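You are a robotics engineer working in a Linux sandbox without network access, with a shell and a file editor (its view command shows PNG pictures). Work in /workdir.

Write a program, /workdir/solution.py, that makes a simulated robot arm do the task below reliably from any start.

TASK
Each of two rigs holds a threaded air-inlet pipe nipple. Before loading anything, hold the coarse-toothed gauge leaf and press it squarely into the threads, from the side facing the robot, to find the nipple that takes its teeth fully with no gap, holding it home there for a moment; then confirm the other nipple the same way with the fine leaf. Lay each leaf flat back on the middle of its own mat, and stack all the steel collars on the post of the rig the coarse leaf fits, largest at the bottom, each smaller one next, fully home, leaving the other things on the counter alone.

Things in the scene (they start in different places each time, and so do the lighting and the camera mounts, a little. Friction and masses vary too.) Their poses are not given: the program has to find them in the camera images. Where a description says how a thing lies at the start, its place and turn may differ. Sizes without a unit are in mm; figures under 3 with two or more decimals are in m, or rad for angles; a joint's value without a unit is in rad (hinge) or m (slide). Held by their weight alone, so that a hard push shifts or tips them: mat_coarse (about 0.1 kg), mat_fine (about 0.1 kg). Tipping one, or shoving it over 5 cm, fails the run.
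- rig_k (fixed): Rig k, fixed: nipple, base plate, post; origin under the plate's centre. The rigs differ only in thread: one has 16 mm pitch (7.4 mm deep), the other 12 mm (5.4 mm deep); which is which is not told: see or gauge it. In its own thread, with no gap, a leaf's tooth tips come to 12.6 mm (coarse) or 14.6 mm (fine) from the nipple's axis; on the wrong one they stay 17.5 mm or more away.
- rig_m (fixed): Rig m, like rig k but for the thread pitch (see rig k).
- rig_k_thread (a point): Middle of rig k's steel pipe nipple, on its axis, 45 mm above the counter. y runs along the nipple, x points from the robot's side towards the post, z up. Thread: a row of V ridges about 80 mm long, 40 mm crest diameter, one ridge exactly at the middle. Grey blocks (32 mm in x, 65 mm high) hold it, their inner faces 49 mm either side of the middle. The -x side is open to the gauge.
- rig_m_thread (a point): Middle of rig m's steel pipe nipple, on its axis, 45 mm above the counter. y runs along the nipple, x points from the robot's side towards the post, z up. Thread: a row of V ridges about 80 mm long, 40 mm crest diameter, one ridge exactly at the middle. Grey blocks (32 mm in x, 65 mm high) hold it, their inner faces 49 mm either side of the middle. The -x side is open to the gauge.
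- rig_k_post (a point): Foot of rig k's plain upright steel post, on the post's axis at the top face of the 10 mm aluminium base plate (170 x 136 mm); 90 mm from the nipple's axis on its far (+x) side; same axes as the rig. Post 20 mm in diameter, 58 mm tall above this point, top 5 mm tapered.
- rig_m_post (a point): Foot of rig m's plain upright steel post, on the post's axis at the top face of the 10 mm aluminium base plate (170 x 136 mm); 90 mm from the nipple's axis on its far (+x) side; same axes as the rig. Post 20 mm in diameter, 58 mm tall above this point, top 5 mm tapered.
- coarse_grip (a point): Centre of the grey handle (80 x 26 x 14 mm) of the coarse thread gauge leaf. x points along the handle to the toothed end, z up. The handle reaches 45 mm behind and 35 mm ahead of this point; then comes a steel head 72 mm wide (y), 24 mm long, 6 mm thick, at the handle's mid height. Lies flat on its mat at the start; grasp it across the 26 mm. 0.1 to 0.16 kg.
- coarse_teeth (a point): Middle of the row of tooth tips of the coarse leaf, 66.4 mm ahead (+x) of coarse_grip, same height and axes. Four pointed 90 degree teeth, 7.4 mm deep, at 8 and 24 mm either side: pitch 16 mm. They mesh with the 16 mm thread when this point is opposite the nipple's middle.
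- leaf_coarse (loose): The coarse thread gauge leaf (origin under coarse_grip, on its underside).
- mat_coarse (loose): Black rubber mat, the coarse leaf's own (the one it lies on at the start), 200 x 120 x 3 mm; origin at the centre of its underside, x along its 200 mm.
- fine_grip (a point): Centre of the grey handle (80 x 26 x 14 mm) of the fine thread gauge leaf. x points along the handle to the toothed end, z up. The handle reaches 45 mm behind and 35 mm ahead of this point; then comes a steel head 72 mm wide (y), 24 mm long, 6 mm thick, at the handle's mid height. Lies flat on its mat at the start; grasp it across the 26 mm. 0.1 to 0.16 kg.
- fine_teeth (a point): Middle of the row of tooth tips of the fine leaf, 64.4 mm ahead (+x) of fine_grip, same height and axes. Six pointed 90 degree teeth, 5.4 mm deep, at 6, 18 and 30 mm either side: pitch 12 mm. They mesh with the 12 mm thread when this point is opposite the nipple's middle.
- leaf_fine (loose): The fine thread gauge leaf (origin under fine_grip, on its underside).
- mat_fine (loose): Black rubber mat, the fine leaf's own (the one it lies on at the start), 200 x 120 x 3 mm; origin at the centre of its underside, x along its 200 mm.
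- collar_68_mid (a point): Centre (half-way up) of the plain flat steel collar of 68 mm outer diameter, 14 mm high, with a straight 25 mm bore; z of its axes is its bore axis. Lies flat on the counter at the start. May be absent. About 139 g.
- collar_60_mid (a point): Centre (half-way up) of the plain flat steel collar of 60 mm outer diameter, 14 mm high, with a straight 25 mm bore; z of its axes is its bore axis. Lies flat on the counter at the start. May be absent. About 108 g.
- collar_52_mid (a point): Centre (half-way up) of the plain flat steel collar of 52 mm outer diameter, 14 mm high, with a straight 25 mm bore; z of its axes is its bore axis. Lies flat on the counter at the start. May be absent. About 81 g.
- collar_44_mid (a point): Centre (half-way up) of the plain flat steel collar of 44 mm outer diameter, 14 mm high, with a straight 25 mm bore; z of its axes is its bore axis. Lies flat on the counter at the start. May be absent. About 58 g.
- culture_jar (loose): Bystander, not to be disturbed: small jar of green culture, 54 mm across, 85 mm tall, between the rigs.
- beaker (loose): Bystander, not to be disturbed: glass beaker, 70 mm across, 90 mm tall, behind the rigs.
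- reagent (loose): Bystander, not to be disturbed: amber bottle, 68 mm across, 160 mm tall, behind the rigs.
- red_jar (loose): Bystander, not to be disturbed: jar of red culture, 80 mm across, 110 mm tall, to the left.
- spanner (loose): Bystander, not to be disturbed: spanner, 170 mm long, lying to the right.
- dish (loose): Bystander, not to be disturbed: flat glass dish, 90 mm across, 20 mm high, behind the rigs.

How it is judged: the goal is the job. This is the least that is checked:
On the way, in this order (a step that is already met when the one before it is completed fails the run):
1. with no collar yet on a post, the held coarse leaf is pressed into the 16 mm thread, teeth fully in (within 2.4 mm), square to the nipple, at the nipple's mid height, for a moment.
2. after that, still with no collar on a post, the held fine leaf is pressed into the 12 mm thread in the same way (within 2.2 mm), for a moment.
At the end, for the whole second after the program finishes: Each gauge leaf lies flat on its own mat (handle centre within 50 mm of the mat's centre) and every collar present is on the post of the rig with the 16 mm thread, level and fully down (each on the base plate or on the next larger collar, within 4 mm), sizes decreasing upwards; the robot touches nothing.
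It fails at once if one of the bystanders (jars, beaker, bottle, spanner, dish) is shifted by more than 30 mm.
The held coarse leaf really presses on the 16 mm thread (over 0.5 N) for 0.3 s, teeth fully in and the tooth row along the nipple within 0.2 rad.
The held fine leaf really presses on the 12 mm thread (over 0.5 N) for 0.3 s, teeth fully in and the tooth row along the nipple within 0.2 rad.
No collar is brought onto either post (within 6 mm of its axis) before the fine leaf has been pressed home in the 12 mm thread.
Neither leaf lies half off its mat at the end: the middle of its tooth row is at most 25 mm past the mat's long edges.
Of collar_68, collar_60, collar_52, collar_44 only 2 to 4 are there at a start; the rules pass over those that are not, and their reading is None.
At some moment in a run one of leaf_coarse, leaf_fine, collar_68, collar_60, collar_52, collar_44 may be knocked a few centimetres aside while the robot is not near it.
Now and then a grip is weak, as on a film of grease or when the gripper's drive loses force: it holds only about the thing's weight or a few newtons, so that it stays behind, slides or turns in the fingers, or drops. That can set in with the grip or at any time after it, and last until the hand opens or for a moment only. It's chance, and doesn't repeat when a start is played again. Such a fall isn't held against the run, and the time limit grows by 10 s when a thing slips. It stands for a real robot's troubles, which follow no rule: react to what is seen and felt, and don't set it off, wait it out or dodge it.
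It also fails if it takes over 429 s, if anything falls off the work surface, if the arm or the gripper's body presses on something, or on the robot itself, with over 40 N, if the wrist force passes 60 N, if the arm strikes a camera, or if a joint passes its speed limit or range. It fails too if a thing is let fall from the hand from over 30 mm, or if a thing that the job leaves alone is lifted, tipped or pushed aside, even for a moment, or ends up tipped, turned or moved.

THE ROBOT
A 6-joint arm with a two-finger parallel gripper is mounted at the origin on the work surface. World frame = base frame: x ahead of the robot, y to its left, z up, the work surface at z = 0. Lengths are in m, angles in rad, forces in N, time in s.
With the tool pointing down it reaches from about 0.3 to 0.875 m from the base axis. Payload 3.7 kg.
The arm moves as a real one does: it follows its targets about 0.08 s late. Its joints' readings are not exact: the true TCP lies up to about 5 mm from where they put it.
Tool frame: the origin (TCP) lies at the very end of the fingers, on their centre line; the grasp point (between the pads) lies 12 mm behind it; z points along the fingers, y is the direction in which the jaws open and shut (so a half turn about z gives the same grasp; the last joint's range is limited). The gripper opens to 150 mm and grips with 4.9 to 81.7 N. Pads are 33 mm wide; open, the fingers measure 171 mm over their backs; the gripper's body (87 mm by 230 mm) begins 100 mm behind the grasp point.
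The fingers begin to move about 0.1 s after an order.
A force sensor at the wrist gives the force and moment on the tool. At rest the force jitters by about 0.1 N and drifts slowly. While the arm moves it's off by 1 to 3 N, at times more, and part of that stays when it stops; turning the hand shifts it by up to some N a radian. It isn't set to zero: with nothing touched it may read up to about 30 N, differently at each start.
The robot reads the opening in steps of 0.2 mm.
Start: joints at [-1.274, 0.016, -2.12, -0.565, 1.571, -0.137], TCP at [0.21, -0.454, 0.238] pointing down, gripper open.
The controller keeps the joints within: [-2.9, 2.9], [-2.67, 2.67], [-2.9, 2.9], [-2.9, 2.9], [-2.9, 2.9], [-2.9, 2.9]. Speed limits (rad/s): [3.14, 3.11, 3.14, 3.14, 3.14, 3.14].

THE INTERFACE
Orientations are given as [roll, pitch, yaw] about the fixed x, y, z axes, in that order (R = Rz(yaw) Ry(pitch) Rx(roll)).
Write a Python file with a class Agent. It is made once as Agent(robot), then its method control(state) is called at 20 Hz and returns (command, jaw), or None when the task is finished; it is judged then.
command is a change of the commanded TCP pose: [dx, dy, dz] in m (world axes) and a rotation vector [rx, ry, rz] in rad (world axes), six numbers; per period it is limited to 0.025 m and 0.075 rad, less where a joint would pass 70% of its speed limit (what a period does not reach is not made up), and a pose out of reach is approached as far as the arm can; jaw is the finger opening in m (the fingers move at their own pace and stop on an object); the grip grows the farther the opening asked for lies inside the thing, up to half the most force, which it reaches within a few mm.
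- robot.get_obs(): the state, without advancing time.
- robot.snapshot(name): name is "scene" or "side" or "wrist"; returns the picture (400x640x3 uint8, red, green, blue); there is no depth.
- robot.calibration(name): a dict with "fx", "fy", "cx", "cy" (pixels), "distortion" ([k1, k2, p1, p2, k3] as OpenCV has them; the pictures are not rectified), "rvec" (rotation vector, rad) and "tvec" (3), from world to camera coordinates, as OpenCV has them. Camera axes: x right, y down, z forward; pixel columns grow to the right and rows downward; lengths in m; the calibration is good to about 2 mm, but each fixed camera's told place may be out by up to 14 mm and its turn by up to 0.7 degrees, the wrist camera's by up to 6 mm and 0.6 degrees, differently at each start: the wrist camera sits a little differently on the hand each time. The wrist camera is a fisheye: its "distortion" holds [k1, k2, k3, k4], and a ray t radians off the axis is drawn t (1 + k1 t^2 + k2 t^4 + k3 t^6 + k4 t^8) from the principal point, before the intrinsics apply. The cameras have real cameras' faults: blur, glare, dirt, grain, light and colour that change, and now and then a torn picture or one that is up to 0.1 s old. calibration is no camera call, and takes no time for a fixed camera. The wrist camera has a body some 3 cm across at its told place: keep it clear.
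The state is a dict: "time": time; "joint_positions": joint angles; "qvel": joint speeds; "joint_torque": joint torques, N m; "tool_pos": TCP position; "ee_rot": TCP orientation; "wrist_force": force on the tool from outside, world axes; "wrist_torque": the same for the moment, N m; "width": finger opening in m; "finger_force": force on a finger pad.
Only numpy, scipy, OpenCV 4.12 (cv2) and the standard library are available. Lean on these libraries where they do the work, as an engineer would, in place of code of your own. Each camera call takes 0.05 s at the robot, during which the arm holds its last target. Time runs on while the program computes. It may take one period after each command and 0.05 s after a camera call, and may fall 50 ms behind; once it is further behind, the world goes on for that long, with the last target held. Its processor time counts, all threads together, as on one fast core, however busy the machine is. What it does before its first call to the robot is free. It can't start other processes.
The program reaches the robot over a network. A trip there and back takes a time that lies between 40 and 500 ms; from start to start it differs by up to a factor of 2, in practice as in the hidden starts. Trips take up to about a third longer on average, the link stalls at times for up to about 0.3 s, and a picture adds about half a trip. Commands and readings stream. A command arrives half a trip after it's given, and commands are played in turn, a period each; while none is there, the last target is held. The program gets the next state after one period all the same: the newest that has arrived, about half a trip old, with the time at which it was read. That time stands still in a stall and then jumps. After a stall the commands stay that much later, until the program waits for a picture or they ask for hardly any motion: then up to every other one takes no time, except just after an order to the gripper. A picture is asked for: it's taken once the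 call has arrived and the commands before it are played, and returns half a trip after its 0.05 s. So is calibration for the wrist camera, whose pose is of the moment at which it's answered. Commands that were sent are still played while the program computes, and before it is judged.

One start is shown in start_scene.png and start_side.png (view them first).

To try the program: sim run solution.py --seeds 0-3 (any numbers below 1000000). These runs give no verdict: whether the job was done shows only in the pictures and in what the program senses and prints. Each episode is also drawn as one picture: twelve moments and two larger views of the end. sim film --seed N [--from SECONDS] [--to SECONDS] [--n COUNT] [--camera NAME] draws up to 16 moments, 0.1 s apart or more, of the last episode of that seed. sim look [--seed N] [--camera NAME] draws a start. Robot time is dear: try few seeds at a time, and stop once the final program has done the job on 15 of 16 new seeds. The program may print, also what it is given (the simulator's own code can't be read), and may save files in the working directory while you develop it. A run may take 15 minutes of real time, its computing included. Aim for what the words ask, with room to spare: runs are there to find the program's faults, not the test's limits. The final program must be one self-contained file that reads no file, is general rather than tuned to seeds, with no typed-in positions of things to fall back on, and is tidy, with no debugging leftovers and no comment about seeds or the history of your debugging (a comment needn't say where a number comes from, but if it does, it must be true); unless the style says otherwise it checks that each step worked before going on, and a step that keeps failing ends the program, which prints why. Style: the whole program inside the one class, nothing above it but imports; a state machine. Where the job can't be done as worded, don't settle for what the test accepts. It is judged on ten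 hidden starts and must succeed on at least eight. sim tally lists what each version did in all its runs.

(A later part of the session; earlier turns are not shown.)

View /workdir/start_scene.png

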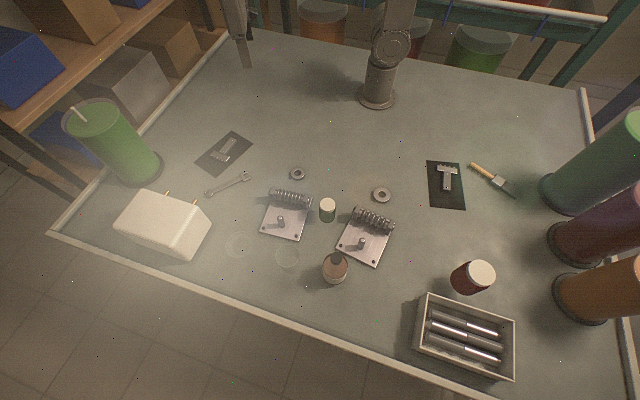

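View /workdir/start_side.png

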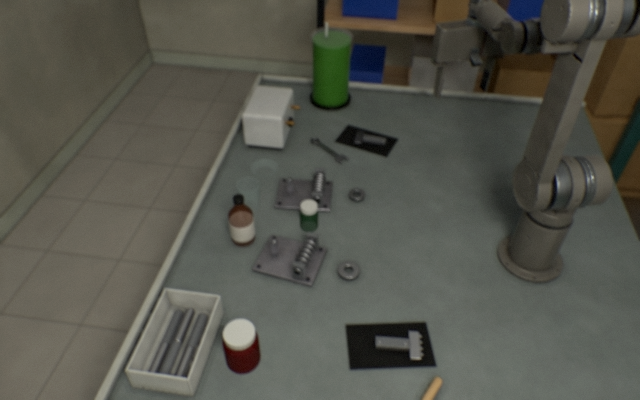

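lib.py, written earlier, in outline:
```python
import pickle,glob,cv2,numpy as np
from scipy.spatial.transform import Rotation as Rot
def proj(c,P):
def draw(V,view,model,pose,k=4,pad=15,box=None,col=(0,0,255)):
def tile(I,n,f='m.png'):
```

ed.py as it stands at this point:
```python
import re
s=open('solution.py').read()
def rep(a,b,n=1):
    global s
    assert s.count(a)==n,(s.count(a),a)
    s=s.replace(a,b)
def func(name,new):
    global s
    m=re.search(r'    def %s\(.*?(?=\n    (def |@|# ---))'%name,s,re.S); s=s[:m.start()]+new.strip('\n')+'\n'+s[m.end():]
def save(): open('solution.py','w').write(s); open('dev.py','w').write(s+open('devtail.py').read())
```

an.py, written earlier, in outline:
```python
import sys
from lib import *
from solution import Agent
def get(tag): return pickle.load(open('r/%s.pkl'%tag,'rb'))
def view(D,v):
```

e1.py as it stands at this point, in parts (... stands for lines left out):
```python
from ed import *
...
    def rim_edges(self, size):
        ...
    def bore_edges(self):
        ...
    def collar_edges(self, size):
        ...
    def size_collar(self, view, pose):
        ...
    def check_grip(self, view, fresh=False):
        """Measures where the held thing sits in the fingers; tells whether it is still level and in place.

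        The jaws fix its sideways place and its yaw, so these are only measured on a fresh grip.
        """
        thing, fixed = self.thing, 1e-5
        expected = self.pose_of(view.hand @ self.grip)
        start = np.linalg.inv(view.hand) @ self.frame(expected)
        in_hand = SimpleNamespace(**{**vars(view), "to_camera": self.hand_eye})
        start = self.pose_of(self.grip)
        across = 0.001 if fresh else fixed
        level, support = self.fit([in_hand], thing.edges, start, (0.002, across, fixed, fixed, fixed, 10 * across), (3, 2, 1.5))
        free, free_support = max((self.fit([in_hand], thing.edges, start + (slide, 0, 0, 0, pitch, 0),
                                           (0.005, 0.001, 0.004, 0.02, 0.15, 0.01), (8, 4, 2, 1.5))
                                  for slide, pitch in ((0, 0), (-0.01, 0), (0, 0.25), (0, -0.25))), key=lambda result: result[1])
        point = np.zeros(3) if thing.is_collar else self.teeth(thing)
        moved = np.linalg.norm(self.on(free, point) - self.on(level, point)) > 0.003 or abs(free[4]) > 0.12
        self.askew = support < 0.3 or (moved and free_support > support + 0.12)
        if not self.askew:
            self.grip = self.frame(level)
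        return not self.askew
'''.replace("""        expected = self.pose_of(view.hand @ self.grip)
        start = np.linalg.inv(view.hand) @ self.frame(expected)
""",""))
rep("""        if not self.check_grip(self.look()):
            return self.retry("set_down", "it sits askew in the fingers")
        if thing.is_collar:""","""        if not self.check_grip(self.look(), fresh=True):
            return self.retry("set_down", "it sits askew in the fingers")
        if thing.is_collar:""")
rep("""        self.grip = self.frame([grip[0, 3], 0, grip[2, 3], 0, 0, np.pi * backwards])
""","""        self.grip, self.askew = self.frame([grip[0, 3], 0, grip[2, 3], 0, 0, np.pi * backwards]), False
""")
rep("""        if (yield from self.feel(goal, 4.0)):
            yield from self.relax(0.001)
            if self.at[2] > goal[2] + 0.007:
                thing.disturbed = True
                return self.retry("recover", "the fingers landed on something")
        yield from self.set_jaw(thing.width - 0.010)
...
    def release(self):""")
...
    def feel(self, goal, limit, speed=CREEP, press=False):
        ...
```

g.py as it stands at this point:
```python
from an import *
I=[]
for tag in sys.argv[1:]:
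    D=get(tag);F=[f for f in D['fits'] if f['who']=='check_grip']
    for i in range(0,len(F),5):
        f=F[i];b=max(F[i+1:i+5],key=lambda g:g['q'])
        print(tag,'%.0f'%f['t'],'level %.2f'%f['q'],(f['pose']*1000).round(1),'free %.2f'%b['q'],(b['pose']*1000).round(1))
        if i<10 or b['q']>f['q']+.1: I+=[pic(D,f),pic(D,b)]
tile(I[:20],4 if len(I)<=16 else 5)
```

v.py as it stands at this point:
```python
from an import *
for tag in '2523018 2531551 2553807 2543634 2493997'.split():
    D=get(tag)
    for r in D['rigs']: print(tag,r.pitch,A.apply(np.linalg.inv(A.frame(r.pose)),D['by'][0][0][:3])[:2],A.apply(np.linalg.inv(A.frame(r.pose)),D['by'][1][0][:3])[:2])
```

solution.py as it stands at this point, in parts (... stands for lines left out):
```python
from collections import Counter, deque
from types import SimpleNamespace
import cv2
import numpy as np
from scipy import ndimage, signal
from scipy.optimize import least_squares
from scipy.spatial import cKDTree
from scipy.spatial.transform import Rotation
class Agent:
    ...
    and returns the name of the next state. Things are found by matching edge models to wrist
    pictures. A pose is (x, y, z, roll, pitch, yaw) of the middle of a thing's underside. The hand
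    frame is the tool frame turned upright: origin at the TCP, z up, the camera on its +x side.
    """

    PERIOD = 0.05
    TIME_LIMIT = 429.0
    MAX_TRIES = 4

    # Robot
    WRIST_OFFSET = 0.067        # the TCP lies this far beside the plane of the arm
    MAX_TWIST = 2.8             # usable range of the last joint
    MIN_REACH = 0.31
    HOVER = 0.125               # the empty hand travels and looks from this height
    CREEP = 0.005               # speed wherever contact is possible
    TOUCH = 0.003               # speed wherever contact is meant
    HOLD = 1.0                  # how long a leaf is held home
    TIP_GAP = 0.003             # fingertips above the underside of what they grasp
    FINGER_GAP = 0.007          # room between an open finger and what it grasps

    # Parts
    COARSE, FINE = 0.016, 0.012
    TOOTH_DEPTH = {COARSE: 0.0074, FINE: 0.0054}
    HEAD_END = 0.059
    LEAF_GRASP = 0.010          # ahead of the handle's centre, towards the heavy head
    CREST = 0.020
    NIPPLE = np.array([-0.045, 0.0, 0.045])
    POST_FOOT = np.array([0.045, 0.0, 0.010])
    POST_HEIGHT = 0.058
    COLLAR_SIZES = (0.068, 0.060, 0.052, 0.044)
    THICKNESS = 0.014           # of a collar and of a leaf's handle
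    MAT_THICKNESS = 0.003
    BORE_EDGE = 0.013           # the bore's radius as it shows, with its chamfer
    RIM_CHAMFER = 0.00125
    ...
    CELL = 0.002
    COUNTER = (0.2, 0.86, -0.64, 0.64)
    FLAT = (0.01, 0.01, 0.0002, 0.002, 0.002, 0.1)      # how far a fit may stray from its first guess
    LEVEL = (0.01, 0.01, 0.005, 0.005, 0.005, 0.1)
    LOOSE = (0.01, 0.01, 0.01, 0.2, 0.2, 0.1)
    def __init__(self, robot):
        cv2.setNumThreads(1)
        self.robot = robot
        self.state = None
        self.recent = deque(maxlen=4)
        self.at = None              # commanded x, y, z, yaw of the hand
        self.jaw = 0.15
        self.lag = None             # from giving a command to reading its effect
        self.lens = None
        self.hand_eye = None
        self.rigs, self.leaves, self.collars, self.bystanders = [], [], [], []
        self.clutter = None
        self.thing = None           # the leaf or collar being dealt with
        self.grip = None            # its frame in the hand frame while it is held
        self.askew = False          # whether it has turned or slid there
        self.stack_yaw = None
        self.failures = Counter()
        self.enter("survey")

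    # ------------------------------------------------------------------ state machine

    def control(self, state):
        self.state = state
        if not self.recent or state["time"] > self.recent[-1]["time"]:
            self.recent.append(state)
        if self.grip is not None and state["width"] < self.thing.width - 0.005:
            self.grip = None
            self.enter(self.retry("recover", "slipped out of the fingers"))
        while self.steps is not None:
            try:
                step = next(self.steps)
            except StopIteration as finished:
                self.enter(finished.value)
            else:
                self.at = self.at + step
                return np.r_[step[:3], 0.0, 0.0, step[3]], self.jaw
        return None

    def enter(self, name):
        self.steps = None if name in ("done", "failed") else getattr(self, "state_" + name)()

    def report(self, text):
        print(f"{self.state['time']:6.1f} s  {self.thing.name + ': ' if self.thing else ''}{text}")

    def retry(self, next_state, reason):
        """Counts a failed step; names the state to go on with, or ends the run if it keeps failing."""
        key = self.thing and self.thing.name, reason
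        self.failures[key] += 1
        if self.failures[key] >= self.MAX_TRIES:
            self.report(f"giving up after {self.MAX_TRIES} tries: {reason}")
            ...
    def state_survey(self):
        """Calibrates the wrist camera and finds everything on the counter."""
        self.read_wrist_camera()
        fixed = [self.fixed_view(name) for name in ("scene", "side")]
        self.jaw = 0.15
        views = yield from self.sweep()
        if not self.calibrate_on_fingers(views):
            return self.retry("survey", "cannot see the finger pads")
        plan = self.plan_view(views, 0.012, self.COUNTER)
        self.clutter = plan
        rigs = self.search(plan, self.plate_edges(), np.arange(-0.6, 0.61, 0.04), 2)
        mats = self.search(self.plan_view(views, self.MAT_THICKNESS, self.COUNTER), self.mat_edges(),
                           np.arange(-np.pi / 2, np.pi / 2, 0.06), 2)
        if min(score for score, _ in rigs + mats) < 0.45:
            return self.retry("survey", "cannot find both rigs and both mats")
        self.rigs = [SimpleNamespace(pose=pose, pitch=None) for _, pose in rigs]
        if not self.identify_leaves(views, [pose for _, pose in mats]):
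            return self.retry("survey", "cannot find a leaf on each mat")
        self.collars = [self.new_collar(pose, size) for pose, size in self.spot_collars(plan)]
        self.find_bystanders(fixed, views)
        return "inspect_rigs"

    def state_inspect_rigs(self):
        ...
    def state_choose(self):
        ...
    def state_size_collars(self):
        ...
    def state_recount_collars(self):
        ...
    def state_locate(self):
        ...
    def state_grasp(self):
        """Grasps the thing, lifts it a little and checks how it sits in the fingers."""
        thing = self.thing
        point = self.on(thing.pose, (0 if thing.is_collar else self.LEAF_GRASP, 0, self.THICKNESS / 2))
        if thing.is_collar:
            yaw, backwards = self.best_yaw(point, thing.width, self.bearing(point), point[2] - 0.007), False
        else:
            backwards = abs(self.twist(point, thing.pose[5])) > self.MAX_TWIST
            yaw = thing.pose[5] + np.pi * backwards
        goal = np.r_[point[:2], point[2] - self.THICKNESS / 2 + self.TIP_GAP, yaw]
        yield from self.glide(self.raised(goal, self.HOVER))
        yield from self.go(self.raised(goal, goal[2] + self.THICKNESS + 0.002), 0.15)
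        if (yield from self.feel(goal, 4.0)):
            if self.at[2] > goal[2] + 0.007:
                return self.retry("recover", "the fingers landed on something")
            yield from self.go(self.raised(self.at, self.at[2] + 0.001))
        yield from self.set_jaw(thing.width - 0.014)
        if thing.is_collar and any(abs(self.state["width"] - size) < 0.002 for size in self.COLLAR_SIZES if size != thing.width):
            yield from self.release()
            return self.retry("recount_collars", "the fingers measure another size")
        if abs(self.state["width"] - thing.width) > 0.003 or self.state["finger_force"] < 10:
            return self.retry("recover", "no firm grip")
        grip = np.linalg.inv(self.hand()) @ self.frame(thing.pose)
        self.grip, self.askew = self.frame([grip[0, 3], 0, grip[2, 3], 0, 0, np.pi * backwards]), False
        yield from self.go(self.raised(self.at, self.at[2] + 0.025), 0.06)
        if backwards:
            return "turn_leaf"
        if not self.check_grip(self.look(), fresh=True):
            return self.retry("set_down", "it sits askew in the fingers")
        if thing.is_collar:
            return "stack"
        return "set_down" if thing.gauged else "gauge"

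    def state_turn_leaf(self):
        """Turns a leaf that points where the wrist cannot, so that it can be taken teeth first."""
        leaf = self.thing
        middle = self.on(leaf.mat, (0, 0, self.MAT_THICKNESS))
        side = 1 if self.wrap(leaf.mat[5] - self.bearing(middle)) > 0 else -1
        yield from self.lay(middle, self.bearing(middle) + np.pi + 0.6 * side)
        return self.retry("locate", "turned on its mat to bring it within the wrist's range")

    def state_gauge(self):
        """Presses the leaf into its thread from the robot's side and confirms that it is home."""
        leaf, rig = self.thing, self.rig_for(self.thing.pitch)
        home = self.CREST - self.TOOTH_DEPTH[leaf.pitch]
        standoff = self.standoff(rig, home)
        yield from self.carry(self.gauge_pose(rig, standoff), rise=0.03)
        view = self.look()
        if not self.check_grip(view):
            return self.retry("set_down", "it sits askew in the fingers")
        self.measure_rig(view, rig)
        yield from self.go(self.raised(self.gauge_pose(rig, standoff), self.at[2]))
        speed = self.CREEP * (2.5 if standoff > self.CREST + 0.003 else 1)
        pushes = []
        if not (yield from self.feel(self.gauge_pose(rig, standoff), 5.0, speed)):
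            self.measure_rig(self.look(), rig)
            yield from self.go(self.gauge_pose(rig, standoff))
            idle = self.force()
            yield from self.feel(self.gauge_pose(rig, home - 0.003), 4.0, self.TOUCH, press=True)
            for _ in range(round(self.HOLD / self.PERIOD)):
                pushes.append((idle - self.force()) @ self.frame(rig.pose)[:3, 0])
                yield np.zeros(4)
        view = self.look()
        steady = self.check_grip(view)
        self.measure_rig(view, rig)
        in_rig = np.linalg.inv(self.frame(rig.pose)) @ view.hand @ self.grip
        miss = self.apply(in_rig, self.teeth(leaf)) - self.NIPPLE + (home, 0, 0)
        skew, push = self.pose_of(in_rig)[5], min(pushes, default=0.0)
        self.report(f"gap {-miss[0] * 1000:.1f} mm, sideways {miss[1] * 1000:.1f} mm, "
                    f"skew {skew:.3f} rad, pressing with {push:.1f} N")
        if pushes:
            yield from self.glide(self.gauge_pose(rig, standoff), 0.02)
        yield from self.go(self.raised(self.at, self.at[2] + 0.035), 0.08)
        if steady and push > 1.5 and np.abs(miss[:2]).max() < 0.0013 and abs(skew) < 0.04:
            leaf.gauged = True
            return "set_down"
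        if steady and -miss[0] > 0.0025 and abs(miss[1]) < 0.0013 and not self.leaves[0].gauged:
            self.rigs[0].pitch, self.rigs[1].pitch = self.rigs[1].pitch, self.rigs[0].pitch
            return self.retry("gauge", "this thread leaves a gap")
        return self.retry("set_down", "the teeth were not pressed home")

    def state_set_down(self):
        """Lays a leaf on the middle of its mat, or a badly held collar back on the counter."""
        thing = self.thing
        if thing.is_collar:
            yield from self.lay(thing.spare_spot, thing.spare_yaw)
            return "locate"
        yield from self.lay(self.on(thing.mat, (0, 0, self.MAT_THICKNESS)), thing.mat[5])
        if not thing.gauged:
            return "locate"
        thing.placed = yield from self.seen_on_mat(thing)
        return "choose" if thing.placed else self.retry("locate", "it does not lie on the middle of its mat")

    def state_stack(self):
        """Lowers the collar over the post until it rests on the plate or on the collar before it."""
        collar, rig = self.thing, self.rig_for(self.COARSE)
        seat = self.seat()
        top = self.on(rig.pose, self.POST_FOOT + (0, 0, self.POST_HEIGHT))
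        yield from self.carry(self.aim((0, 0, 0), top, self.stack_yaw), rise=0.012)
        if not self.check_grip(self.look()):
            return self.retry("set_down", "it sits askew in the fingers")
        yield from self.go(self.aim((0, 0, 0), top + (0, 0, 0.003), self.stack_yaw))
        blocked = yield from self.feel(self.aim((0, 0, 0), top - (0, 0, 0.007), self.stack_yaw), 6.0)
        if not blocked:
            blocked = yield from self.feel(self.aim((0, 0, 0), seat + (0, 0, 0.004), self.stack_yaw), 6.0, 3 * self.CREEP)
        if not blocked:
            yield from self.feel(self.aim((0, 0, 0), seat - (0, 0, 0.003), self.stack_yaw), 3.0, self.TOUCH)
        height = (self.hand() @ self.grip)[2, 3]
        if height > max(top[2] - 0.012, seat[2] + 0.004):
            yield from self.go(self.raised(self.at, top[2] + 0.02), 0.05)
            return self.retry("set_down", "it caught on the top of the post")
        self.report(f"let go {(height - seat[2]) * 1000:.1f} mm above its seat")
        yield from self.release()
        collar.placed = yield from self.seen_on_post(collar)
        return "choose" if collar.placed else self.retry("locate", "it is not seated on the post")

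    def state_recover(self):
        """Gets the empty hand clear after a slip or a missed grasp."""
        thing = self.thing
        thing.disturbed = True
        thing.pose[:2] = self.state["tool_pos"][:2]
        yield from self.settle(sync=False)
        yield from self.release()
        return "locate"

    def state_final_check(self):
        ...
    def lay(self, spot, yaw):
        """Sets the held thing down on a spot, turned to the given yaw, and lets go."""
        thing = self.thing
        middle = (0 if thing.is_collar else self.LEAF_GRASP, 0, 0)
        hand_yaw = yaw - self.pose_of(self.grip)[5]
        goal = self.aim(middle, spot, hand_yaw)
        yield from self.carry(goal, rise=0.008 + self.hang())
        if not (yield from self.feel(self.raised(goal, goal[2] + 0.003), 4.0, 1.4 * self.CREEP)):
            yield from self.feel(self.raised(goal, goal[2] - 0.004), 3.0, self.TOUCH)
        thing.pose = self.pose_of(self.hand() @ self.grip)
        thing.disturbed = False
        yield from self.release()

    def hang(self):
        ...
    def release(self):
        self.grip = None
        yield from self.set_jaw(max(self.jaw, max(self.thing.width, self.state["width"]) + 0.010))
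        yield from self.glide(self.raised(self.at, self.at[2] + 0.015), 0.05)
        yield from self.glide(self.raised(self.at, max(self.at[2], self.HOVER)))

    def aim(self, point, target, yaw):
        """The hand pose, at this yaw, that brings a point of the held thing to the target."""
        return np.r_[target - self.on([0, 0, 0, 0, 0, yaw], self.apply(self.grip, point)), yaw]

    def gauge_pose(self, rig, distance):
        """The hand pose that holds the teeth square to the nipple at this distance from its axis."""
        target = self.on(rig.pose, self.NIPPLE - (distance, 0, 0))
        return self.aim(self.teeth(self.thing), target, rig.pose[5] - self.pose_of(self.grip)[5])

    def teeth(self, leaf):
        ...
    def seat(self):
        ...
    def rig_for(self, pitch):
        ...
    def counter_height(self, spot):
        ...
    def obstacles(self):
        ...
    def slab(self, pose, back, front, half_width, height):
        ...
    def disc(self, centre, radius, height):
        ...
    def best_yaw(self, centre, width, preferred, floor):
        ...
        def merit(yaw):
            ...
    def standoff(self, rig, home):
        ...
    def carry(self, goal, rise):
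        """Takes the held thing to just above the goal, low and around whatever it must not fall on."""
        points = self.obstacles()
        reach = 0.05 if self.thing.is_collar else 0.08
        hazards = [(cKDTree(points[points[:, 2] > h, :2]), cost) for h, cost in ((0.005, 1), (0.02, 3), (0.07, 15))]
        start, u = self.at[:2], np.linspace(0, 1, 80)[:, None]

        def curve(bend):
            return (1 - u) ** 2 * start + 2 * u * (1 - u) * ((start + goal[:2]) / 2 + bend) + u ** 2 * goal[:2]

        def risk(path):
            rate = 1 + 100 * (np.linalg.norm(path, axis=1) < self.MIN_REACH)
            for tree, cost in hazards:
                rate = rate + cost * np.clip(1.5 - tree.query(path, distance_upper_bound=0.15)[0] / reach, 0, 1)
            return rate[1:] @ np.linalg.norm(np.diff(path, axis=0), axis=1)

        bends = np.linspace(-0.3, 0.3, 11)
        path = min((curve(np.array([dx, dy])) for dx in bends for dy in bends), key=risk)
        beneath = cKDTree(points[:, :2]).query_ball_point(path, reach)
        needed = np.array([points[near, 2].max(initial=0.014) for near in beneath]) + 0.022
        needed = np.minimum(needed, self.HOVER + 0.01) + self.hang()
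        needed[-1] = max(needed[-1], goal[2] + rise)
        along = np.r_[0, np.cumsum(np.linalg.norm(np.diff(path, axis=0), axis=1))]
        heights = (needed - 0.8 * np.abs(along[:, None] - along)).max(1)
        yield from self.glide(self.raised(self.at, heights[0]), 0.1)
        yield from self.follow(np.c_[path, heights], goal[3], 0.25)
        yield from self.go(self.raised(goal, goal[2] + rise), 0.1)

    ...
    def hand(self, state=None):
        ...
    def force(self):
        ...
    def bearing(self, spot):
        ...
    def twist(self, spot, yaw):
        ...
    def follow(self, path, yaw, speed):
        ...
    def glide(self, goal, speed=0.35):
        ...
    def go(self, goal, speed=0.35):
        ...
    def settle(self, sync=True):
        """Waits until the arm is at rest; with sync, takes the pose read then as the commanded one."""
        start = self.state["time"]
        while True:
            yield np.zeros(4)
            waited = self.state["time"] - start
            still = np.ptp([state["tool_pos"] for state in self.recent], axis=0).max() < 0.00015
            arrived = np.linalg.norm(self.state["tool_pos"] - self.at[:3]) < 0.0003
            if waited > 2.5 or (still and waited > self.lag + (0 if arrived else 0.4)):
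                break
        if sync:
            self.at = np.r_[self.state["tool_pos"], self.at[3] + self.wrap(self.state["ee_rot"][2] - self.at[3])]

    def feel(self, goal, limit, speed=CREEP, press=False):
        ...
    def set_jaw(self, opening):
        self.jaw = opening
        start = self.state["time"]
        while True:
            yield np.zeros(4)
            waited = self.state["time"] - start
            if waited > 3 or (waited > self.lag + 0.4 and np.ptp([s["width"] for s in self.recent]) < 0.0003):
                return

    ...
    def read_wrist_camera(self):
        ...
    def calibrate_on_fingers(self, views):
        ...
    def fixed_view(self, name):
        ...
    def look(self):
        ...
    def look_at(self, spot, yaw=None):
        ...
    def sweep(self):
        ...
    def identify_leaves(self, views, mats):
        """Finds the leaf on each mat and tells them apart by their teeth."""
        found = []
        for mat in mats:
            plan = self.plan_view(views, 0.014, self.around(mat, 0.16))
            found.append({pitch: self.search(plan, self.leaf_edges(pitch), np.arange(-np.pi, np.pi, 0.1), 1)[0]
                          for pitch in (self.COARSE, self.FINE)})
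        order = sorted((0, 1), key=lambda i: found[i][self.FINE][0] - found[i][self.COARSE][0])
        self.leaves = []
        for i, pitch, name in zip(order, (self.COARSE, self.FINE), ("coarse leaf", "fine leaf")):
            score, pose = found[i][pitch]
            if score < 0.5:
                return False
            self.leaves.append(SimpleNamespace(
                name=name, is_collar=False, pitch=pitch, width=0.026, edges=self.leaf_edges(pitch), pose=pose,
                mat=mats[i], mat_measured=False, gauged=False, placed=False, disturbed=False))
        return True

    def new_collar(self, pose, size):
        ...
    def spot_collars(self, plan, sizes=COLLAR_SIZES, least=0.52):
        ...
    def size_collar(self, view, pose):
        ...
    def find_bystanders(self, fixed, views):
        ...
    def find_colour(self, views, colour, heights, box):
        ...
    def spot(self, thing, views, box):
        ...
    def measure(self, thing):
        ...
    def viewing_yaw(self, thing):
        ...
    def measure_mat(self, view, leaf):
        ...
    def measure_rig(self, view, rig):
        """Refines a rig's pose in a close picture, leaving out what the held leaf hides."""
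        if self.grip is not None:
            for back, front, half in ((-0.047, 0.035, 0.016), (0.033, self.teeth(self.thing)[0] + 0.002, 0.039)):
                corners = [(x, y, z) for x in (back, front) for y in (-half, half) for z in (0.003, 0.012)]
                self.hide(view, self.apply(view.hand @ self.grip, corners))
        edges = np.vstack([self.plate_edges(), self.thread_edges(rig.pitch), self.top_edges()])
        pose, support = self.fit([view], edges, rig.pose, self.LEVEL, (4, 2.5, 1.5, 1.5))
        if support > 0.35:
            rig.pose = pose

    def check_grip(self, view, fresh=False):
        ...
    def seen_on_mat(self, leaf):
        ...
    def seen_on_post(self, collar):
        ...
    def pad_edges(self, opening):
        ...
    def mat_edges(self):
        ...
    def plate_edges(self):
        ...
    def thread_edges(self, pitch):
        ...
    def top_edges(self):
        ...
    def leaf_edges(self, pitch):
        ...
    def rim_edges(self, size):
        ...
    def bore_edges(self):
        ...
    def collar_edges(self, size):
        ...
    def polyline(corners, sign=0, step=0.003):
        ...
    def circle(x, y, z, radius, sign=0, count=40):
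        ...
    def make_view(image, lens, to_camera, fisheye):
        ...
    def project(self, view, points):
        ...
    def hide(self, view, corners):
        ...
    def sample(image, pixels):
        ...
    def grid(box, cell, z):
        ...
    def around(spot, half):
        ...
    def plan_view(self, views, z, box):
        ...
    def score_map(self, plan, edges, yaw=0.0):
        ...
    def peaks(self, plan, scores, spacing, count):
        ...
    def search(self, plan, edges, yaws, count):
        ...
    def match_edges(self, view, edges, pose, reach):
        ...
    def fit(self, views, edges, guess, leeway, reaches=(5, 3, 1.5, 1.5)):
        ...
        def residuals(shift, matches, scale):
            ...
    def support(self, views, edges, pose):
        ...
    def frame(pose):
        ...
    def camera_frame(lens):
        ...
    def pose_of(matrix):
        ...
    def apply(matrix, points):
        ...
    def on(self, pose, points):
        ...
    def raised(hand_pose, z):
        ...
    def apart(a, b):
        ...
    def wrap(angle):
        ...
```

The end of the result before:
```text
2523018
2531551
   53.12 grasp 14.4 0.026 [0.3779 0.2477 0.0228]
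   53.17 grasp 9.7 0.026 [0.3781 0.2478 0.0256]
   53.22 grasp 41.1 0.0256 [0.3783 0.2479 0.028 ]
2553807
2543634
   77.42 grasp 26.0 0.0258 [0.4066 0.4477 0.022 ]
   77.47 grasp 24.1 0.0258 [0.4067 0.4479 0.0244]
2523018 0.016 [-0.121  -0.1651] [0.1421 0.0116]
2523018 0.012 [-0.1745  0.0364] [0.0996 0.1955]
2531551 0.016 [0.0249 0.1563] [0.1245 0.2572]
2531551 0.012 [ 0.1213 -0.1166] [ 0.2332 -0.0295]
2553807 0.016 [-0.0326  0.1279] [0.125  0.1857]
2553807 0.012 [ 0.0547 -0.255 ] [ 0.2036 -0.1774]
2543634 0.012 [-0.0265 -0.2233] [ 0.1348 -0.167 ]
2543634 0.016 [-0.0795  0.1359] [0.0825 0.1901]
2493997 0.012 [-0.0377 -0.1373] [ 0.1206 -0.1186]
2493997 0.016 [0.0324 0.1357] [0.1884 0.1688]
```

```bash
cd /workdir; time (for s in $(seq 100 139); do sim look --seed $s --camera side; done) > looks.txt; python3 - <<'E'
import cv2
from lib import tile
fs=[l.split()[-1] for l in open('looks.txt') if 'picture' in l]
I=[]
for k,f in enumerate(fs):
    im=cv2.imread(f)[120:330,200:440].copy(); im=cv2.convertScaleAbs(im,alpha=125/im.mean()); cv2.putText(im,str(100+k),(2,14),0,.5,(0,255,255),1); I.append(im)
tile(I,8)
E
```

View /workdir/m.png

```text

real	3m5.376s
user	0m1.583s
sys	0m0.418s
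```

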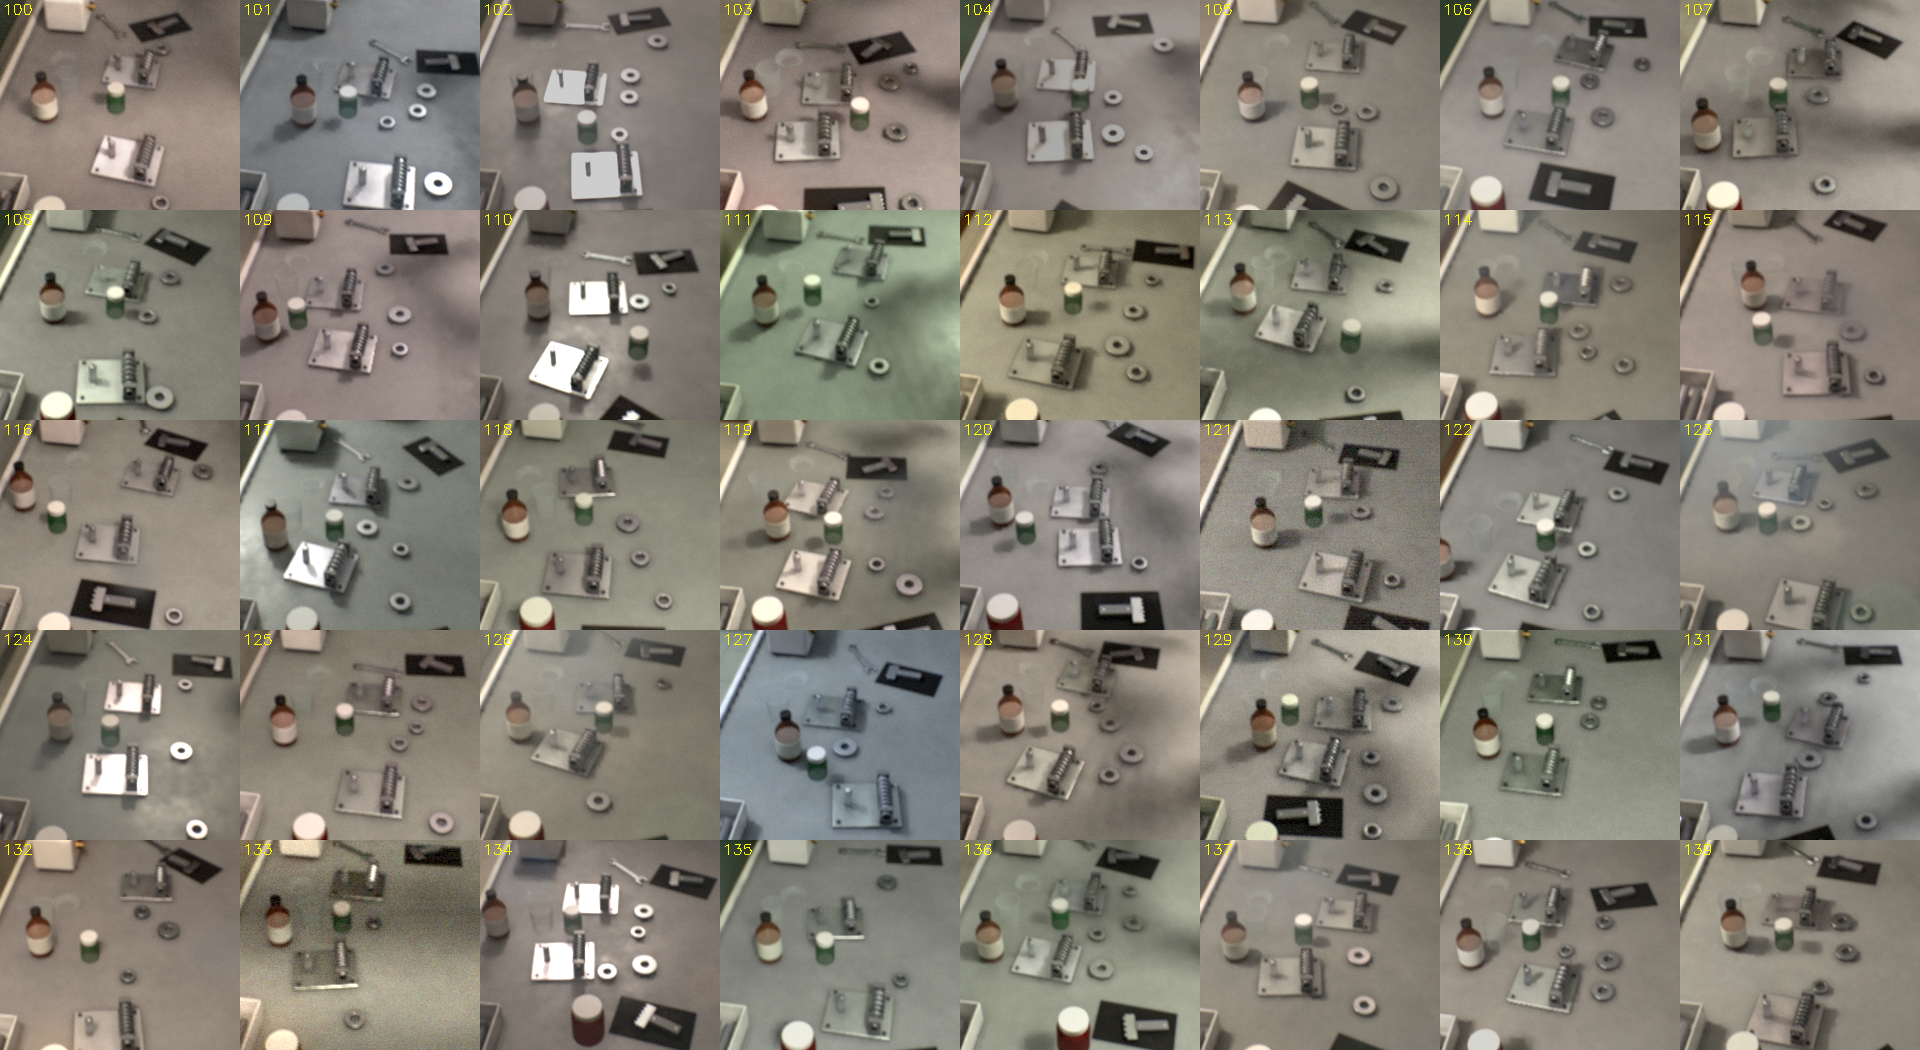

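```bash
cd /workdir; cat > e2.py <<'E'
from ed import *
rep("    TOUCH = 0.003               # speed wherever contact is meant\n","    TOUCH = 0.0025              # speed wherever contact is meant\n    FIRM = 30.0                 # least finger force of a sound grip\n")
rep("        self.jaw = 0.15\n        self.lag","        self.tilt = self.tilt_goal = 0.0    # commanded and wanted nose-down pitch of the hand\n        self.jaw = 0.15\n        self.lag")
rep("        self.askew = False          # whether it has turned or slid there\n","        self.weak = False           # whether that grip has been felt to weaken\n        self.hang = 0.0             # how much lower than usual the held thing may reach\n")
func('control','''
    def control(self, state):
        self.state = state
        if not self.recent or state["time"] > self.recent[-1]["time"]:
            self.recent.append(state)
        if self.grip is not None:
            self.weak |= state["finger_force"] < self.FIRM
            if state["width"] < self.thing.width - 0.005:
                self.grip = None
                self.enter(self.retry("recover", "slipped out of the fingers"))
        while self.steps is not None:
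            try:
                return self.command(next(self.steps)), self.jaw
            except StopIteration as finished:
                self.enter(finished.value)
        return None

    def command(self, step):
        """Turns a hand motion, and the next bit of any change of tilt, into the robot's six numbers."""
        before = Rotation.from_euler("yz", (self.tilt, self.at[3]))
        self.at = self.at + step
        self.tilt += np.clip(self.tilt_goal - self.tilt, -0.015, 0.015)
        return np.r_[step[:3], (Rotation.from_euler("yz", (self.tilt, self.at[3])) * before.inv()).as_rotvec()]
''')
rep('''or self.state["finger_force"] < 10:''','''or self.state["finger_force"] < self.FIRM:''')
rep("""        self.grip, self.askew = self.frame([grip[0, 3], 0, grip[2, 3], 0, 0, np.pi * backwards]), False
""","""        self.grip = self.frame([grip[0, 3], 0, grip[2, 3], 0, 0, np.pi * backwards])
        self.weak, self.hang = False, 0.0
""")
rep("""        if not self.check_grip(self.look(), fresh=True):
            return self.retry("set_down", "it sits askew in the fingers")
        if thing.is_collar:
            return "stack"
        return "set_down" if thing.gauged else "gauge"
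""","""        fault = self.grip_fault(self.look(), fresh=True)
        if fault:
            return self.retry("set_down", fault)
        if thing.is_collar:
            return "stack"
        return "set_down" if thing.gauged else "gauge"
""")
func('state_gauge','''
    def state_gauge(self):
        """Presses the leaf into its thread from the robot's side and confirms that it is home."""
        leaf, rig = self.thing, self.rig_for(self.thing.pitch)
        home = self.CREST - self.TOOTH_DEPTH[leaf.pitch]
        tilt, standoff = self.plan_approach(rig, home)
        yield from self.carry(self.gauge_pose(rig, standoff), rise=0.065 if tilt else 0.025)
        view = self.look()
        fault = self.grip_fault(view)
        if fault:
            return self.retry("set_down", fault)
        self.measure_rig(view, rig)
        above = self.at[2]
        if tilt:
            self.report(f"raising the handle by {tilt:.1f} rad to clear the jar")
            self.tilt_goal = tilt
            yield from self.settle()
        push = yield from self.press(rig, standoff, home)
        view = self.look()
        fault = self.grip_fault(view, meshed=True)
        self.measure_rig(view, rig)
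        in_rig = np.linalg.inv(self.frame(rig.pose)) @ view.hand @ self.grip
        gap, sideways = (self.NIPPLE - (home, 0, 0) - self.apply(in_rig, self.teeth(leaf)))[:2]
        skew = self.pose_of(in_rig)[5]
        self.report(f"gap {gap * 1000:.1f} mm, sideways {sideways * 1000:.1f} mm, "
                    f"skew {skew:.3f} rad, pressing with {push:.1f} N")
        yield from self.glide(self.raised(self.gauge_pose(rig, standoff, tilt), self.at[2]), 0.02)
        yield from self.glide(self.raised(self.at, above), 0.08)
        self.tilt_goal = 0.0
        yield from self.settle()
        aligned = not fault and abs(sideways) < 0.0013 and abs(skew) < 0.04
        if aligned and push > 2 and abs(gap) < 0.0013 + 0.001 * tilt:
            leaf.gauged = leaf.just_gauged = True
            return "set_down"
        if aligned and gap > 0.0025 and not self.leaves[0].gauged:
            self.rigs[0].pitch, self.rigs[1].pitch = self.rigs[1].pitch, self.rigs[0].pitch
            return self.retry("gauge", "this thread leaves a gap")
        return self.retry("set_down", fault or "the teeth were not pressed home")
''')
rep("""        yield from self.lay(self.on(thing.mat, (0, 0, self.MAT_THICKNESS)), thing.mat[5])
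        if not thing.gauged:
""","""        early = yield from self.lay(self.on(thing.mat, (0, 0, self.MAT_THICKNESS)), thing.mat[5])
        just_gauged, thing.just_gauged = thing.just_gauged, False
        if just_gauged and early > 0.003 and not self.weak:
            thing.gauged = False
            return self.retry("locate", "it hung low in the fingers, so it may have missed the nipple's mid height")
        if not thing.gauged:
""")
rep("gauged=False, placed","gauged=False, just_gauged=False, placed")
func('state_stack','''
    def state_stack(self):
        """Lowers the collar over the post until it rests on the plate or on the collar before it."""
        collar, rig = self.thing, self.rig_for(self.COARSE)
        seat = self.seat()
        top = self.on(rig.pose, self.POST_FOOT + (0, 0, self.POST_HEIGHT))

        def hand_at(point, height):
            return self.aim((0, 0, 0), point + (0, 0, height), self.stack_yaw)

        yield from self.carry(hand_at(top, 0), rise=0.012)
        if self.grip_fault(self.look()) == self.ASKEW:
            return self.retry("set_down", self.ASKEW)
        yield from self.go(hand_at(top, 0.011))
        blocked = yield from self.feel(hand_at(top, -0.007), 6.0)
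        if not blocked and top[2] - seat[2] > 0.025:
            blocked = yield from self.feel(hand_at(seat, 0.011), 6.0, 4 * self.CREEP)
        if not blocked:
            yield from self.feel(hand_at(seat, -0.003), 3.0, finish=0.005)
        height = (self.hand() @ self.grip)[2, 3]
        if height > top[2] - 0.008:
            yield from self.go(self.raised(self.at, top[2] + 0.02), 0.05)
            return self.retry("set_down", "it caught on the top of the post")
        self.report(f"let go {(height - seat[2]) * 1000:.1f} mm above its seat")
        yield from self.release()
        collar.placed = yield from self.seen_on_post(collar)
        return "choose" if collar.placed else self.retry("locate", "it is not seated on the post")
''')
rep("    MAX_TRIES = 4\n","    MAX_TRIES = 4\n    ASKEW = \"it sits askew in the fingers\"\n")
func('lay','''
    def press(self, rig, standoff, home):
        """Lowers the teeth to the nipple's mid height, pushes them in and holds; gives the least force felt."""
        yield from self.go(self.raised(self.gauge_pose(rig, standoff, self.tilt), self.at[2]))
        speed = self.CREEP * (3 if standoff > self.CREST + 0.003 else 1)
        if (yield from self.feel(self.gauge_pose(rig, standoff, self.tilt), 5.0, speed)):
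            return 0.0
        self.measure_rig(self.look(), rig)
        yield from self.go(self.gauge_pose(rig, standoff, self.tilt))
        idle, pushes = self.force(), []
        yield from self.feel(self.gauge_pose(rig, home - 0.003, self.tilt), 4.0, self.TOUCH, press=True)
        for _ in range(round(self.HOLD / self.PERIOD)):
            pushes.append((idle - self.force()) @ self.frame(rig.pose)[:3, 0])
            yield np.zeros(4)
        return min(pushes)

    def lay(self, spot, yaw):
        """Sets the held thing down on a spot at the given yaw and lets go; gives how early it touched."""
        thing = self.thing
        middle = (0 if thing.is_collar else self.LEAF_GRASP, 0, 0)
        goal = self.aim(middle, spot, yaw - self.pose_of(self.grip)[5])
        yield from self.carry(goal, rise=0.011 + self.hang)
        yield from self.feel(self.raised(goal, goal[2] - 0.004), 3.0, finish=0.007)
        early = self.at[2] - goal[2]
        thing.pose = self.pose_of(self.hand() @ self.grip)
        thing.disturbed = False
        yield from self.release()
        return early
''')
func('hang','')
rep("self.hang()","self.hang")
rep("""        yield from self.glide(self.raised(self.at, max(self.at[2], self.HOVER)))
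""","""        yield from self.glide(self.raised(self.at, max(self.at[2], self.HOVER)))
        self.tilt_goal = 0.0
""")
func('aim','''
    def aim(self, point, target, yaw, tilt=0.0):
        """The hand pose, at this yaw and tilt, that brings a point of the held thing to the target."""
        return np.r_[target - self.on([0, 0, 0, 0, tilt, yaw], self.apply(self.grip, point)), yaw]
''')
rep("def gauge_pose(self, rig, distance):","def gauge_pose(self, rig, distance, tilt=0.0):")
rep("rig.pose[5] - self.pose_of(self.grip)[5])","rig.pose[5] - self.pose_of(self.grip)[5], tilt)")
func('standoff','''
    def plan_approach(self, rig, home):
        """The hand's tilt, and how far from the nipple's axis to bring the teeth down.

        Level and outside the crests if the jar leaves room; otherwise nearer, and last with the handle raised.
        """
        jar, radius, height = self.bystanders[0]
        origin = np.zeros(4)
        outline = np.vstack([self.slab(origin, -0.045 - self.LEAF_GRASP, 0, 0.013, -self.TIP_GAP),
                             self.slab(origin, -0.018, 0.018, 0.025, 0), self.slab(origin, -0.024, 0.024, 0.025, 0.04)])

        def room(option):
            tilt, distance = option
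            x, y, z, yaw = self.gauge_pose(rig, distance, tilt)
            points = self.on([x, y, z, 0, tilt, yaw], outline)
            beside = np.linalg.norm(points[:, :2] - jar[:2], axis=1) - radius
            return min(np.maximum(beside, points[:, 2] - rig.pose[2] - height).min(), 0.003)

        distances = np.linspace(self.CREST + 0.004, home + 0.004, 4)
        return max(((tilt, distance) for tilt in np.arange(0, 0.85, 0.1) for distance in distances), key=room)
''')
rep("""        start = self.state["time"]
        while True:
            yield np.zeros(4)
            waited = self.state["time"] - start
            still""","""        while abs(self.tilt - self.tilt_goal) > 1e-9:
            yield np.zeros(4)
        start = self.state["time"]
        while True:
            yield np.zeros(4)
            waited = self.state["time"] - start
            still""")
func('feel','''
    def feel(self, goal, limit, speed=CREEP, finish=0.0, press=False):
        """Moves straight towards a pose until the force changes by the limit; tells whether it did.

        The last stretch, of length finish, is taken at touching speed. The command never runs far ahead
        of the last reading, so a stalled link cannot build up force. Unless it is to press, the hand
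        takes the load off again at once.
        """
        idle = self.force()
        way = np.r_[goal[:3] - self.at[:3], self.wrap(goal[3] - self.at[3])]
        left = length = np.linalg.norm(way[:3])
        last_sent = self.state["time"]
        while np.linalg.norm(self.state["wrist_force"] - idle) < limit:
            pace = speed if left > finish else self.TOUCH
            if left > 0 and np.linalg.norm(self.at[:3] - self.state["tool_pos"]) < pace * self.lag + 0.0006:
                stride = min(left, pace * self.PERIOD)
                left, last_sent = left - stride, self.state["time"]
                yield way * stride / length
            elif self.state["time"] > last_sent + (2.0 if left > 0 else self.lag + 0.15):
                return left > 0
            else:
                yield np.zeros(4)
        if not press:
            yield np.r_[self.state["tool_pos"] - self.at[:3], 0]
        yield from self.settle(sync=False)
        return True
''')
rep('''leaving out what the held leaf hides."""
''','''leaving out what the held leaf hides."""
        if self.tilt_goal:
            return
''')
rep('''"""Refines a rig's pose in a close picture,''','''"""Refines a rig's pose in a close picture from above,''')
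func('check_grip','''
    def grip_fault(self, view, fresh=False, meshed=False):
        """Measures where the held thing sits in the fingers; gives what is wrong with the grip, or None.

        The jaws fix its sideways place and its yaw, so these are measured only on a fresh grip.
        """
        thing, fixed = self.thing, 1e-5
        view = SimpleNamespace(**{**vars(view), "to_camera": self.hand_eye})
        start = self.pose_of(self.grip)
        across = 0.001 if fresh else fixed
        level, support = self.fit([view], thing.edges, start, (0.002, across, fixed, fixed, fixed, 10 * across), (3, 2, 1.5))
        tries = [self.fit([view], thing.edges, start + (slide, 0, 0, 0, pitch, 0), (0.005, 0.001, 0.004, 0.02, 0.15, 0.01),
                          (8, 4, 2, 1.5)) for slide, pitch in ((0, 0), (-0.01, 0), (0, 0.25), (0, -0.25))]
        free, free_support = max(tries, key=lambda result: result[1])
        moved = abs(free[0] - level[0]) > 0.005 or abs(free[2] - level[2]) > 0.009 or abs(free[4]) > 0.2
        if support < 0.3 or (moved and free_support > support + 0.15):
            self.hang = 0.015 if thing.is_collar else 0.04
            return self.ASKEW
        if not (thing.is_collar or meshed):
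            leeway = 0.004 + 0.002 * self.failures[thing.name, self.ASKEW]
            if abs(self.tooth_rise(view, level) - 0.001) > leeway + 0.001:
                self.hang = 0.008
                return self.ASKEW
        self.grip = self.frame(level)
        return "the grip has weakened" if self.weak else None

    def tooth_rise(self, view, pose):
        """How much higher the teeth are than the pose puts them, from their spacing, which glints do not alter."""
        flanks = self.thing.edges[self.thing.edges[:, 0] > self.HEAD_END + 0.001]
        facing = flanks[:, 3] * flanks[:, 4] > 0
        rise = 0.0
        for reach in (2.5, 1.5):
            lifted = pose + (0, 0, rise, 0, 0, 0)
            match, points = self.match_edges(view, flanks, lifted, reach), self.on(lifted, flanks[:, :3])
            per_mm = ((self.project(view, points + (0, 0, 0.001)) - self.project(view, points)) * match.normal).sum(1)
            design, weight = np.c_[per_mm, facing, ~facing], np.sqrt(match.strength)
            rise += 0.001 * least_squares(lambda x: np.r_[weight * (design @ x - match.offset), 0.02 * x[0]],
                                          np.zeros(3), loss="soft_l1", f_scale=0.2).x[0]
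        return rise
''')
import ed,re
ed.s=re.sub(r'\n\n\n+(    (def|@|#))',r'\n\n\1',ed.s)
save()
E
python3 e2.py; sed -i "s/'check_grip'/'grip_fault'/" g.py; cat > v.py <<'E'
from an import *
for tag in '2523018 2531551 2553807 2543634'.split():
  D=get(tag);A.hand_eye=D['he']
  for f in [f for f in D['fits'] if f['who']=='check_grip'][::5]:
    w=view(D,f['views'][0]);t=f['t']
    from types import SimpleNamespace as N
    A.thing=N(name='x',is_collar=len(f['edges'])<100,edges=f['edges'])
    A.grip=A.frame(f['pose']);ok=A.grip_fault(w);g=A.grip.copy();out=[]
    for d in [(0.006,0,0,0,0,0),(.015,0,0,0,0,0),(0,0,.006,0,0,0),(0,0,0,0,.12,0),(0,0,0,0,-.12,0),(0,0,0,0,-.2,0),(0,0,0,0,.3,0),(0,0,0,0,-.5,0)]:
        A.grip=g@A.frame(d);out.append(int(not A.grip_fault(w)))
    print(tag,round(t),A.thing.is_collar,ok,out)
E
python3 v.py
```

```text
2523018 33 False None [0, 0, 0, 0, 0, 0, 0, 0]
2523018 62 False None [0, 0, 0, 0, 0, 0, 0, 0]
2523018 86 False None [0, 0, 0, 0, 0, 0, 0, 0]
2523018 111 False None [0, 0, 0, 0, 0, 0, 0, 0]
2531551 54 False it sits askew in the fingers [0, 0, 0, 1, 0, 0, 0, 0]
2531551 81 False None [0, 0, 1, 0, 0, 0, 0, 0]
2531551 106 False None [0, 0, 1, 0, 0, 0, 0, 0]
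2531551 112 False None [0, 0, 0, 0, 0, 0, 0, 0]
2531551 141 False None [0, 0, 1, 0, 0, 0, 0, 0]
2531551 148 False None [0, 0, 0, 0, 0, 0, 0, 0]
2553807 31 False None [0, 0, 0, 0, 0, 0, 0, 0]
2553807 35 False None [0, 0, 0, 0, 0, 0, 0, 0]
2553807 46 False None [0, 0, 0, 0, 0, 0, 0, 0]
2553807 77 False None [0, 0, 0, 0, 0, 0, 0, 0]
2553807 83 False None [0, 0, 0, 0, 0, 0, 0, 0]
2553807 94 False None [0, 0, 0, 0, 0, 0, 0, 0]
2553807 134 True None [0, 0, 1, 1, 1, 1, 1, 0]
2553807 138 True None [0, 0, 1, 1, 1, 0, 1, 0]
2553807 163 True None [0, 0, 1, 1, 1, 1, 1, 1]
2553807 167 True None [0, 0, 1, 1, 1, 1, 1, 0]
2553807 193 True None [0, 0, 1, 1, 1, 1, 1, 1]
2553807 198 True None [0, 0, 1, 1, 1, 1, 1, 0]
2553807 223 True None [1, 0, 1, 1, 1, 1, 1, 0]
2553807 229 True None [0, 0, 1, 1, 1, 0, 1, 0]
2553807 252 True None [0, 0, 1, 1, 1, 1, 0, 0]
2553807 256 True None [0, 0, 1, 1, 1, 0, 1, 0]
2543634 31 False None [0, 0, 1, 0, 0, 0, 0, 0]
2543634 36 False None [0, 0, 0, 0, 1, 0, 0, 0]
2543634 48 False None [0, 0, 1, 0, 0, 0, 0, 0]
2543634 78 False None [0, 0, 0, 0, 0, 0, 0, 0]
2543634 83 False None [0, 0, 0, 0, 0, 0, 0, 0]
2543634 93 False None [0, 0, 1, 0, 0, 0, 0, 0]
2543634 116 False None [0, 0, 0, 0, 0, 0, 0, 0]
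2543634 121 False None [0, 0, 0, 0, 0, 0, 0, 0]
2543634 132 False None [0, 0, 0, 0, 1, 1, 0, 0]
2543634 168 True None [0, 0, 1, 1, 1, 1, 1, 0]
2543634 174 True None [0, 0, 1, 1, 1, 1, 1, 0]
2543634 199 True None [0, 0, 1, 1, 1, 0, 0, 0]
2543634 203 True None [0, 0, 1, 1, 1, 1, 0, 1]
```

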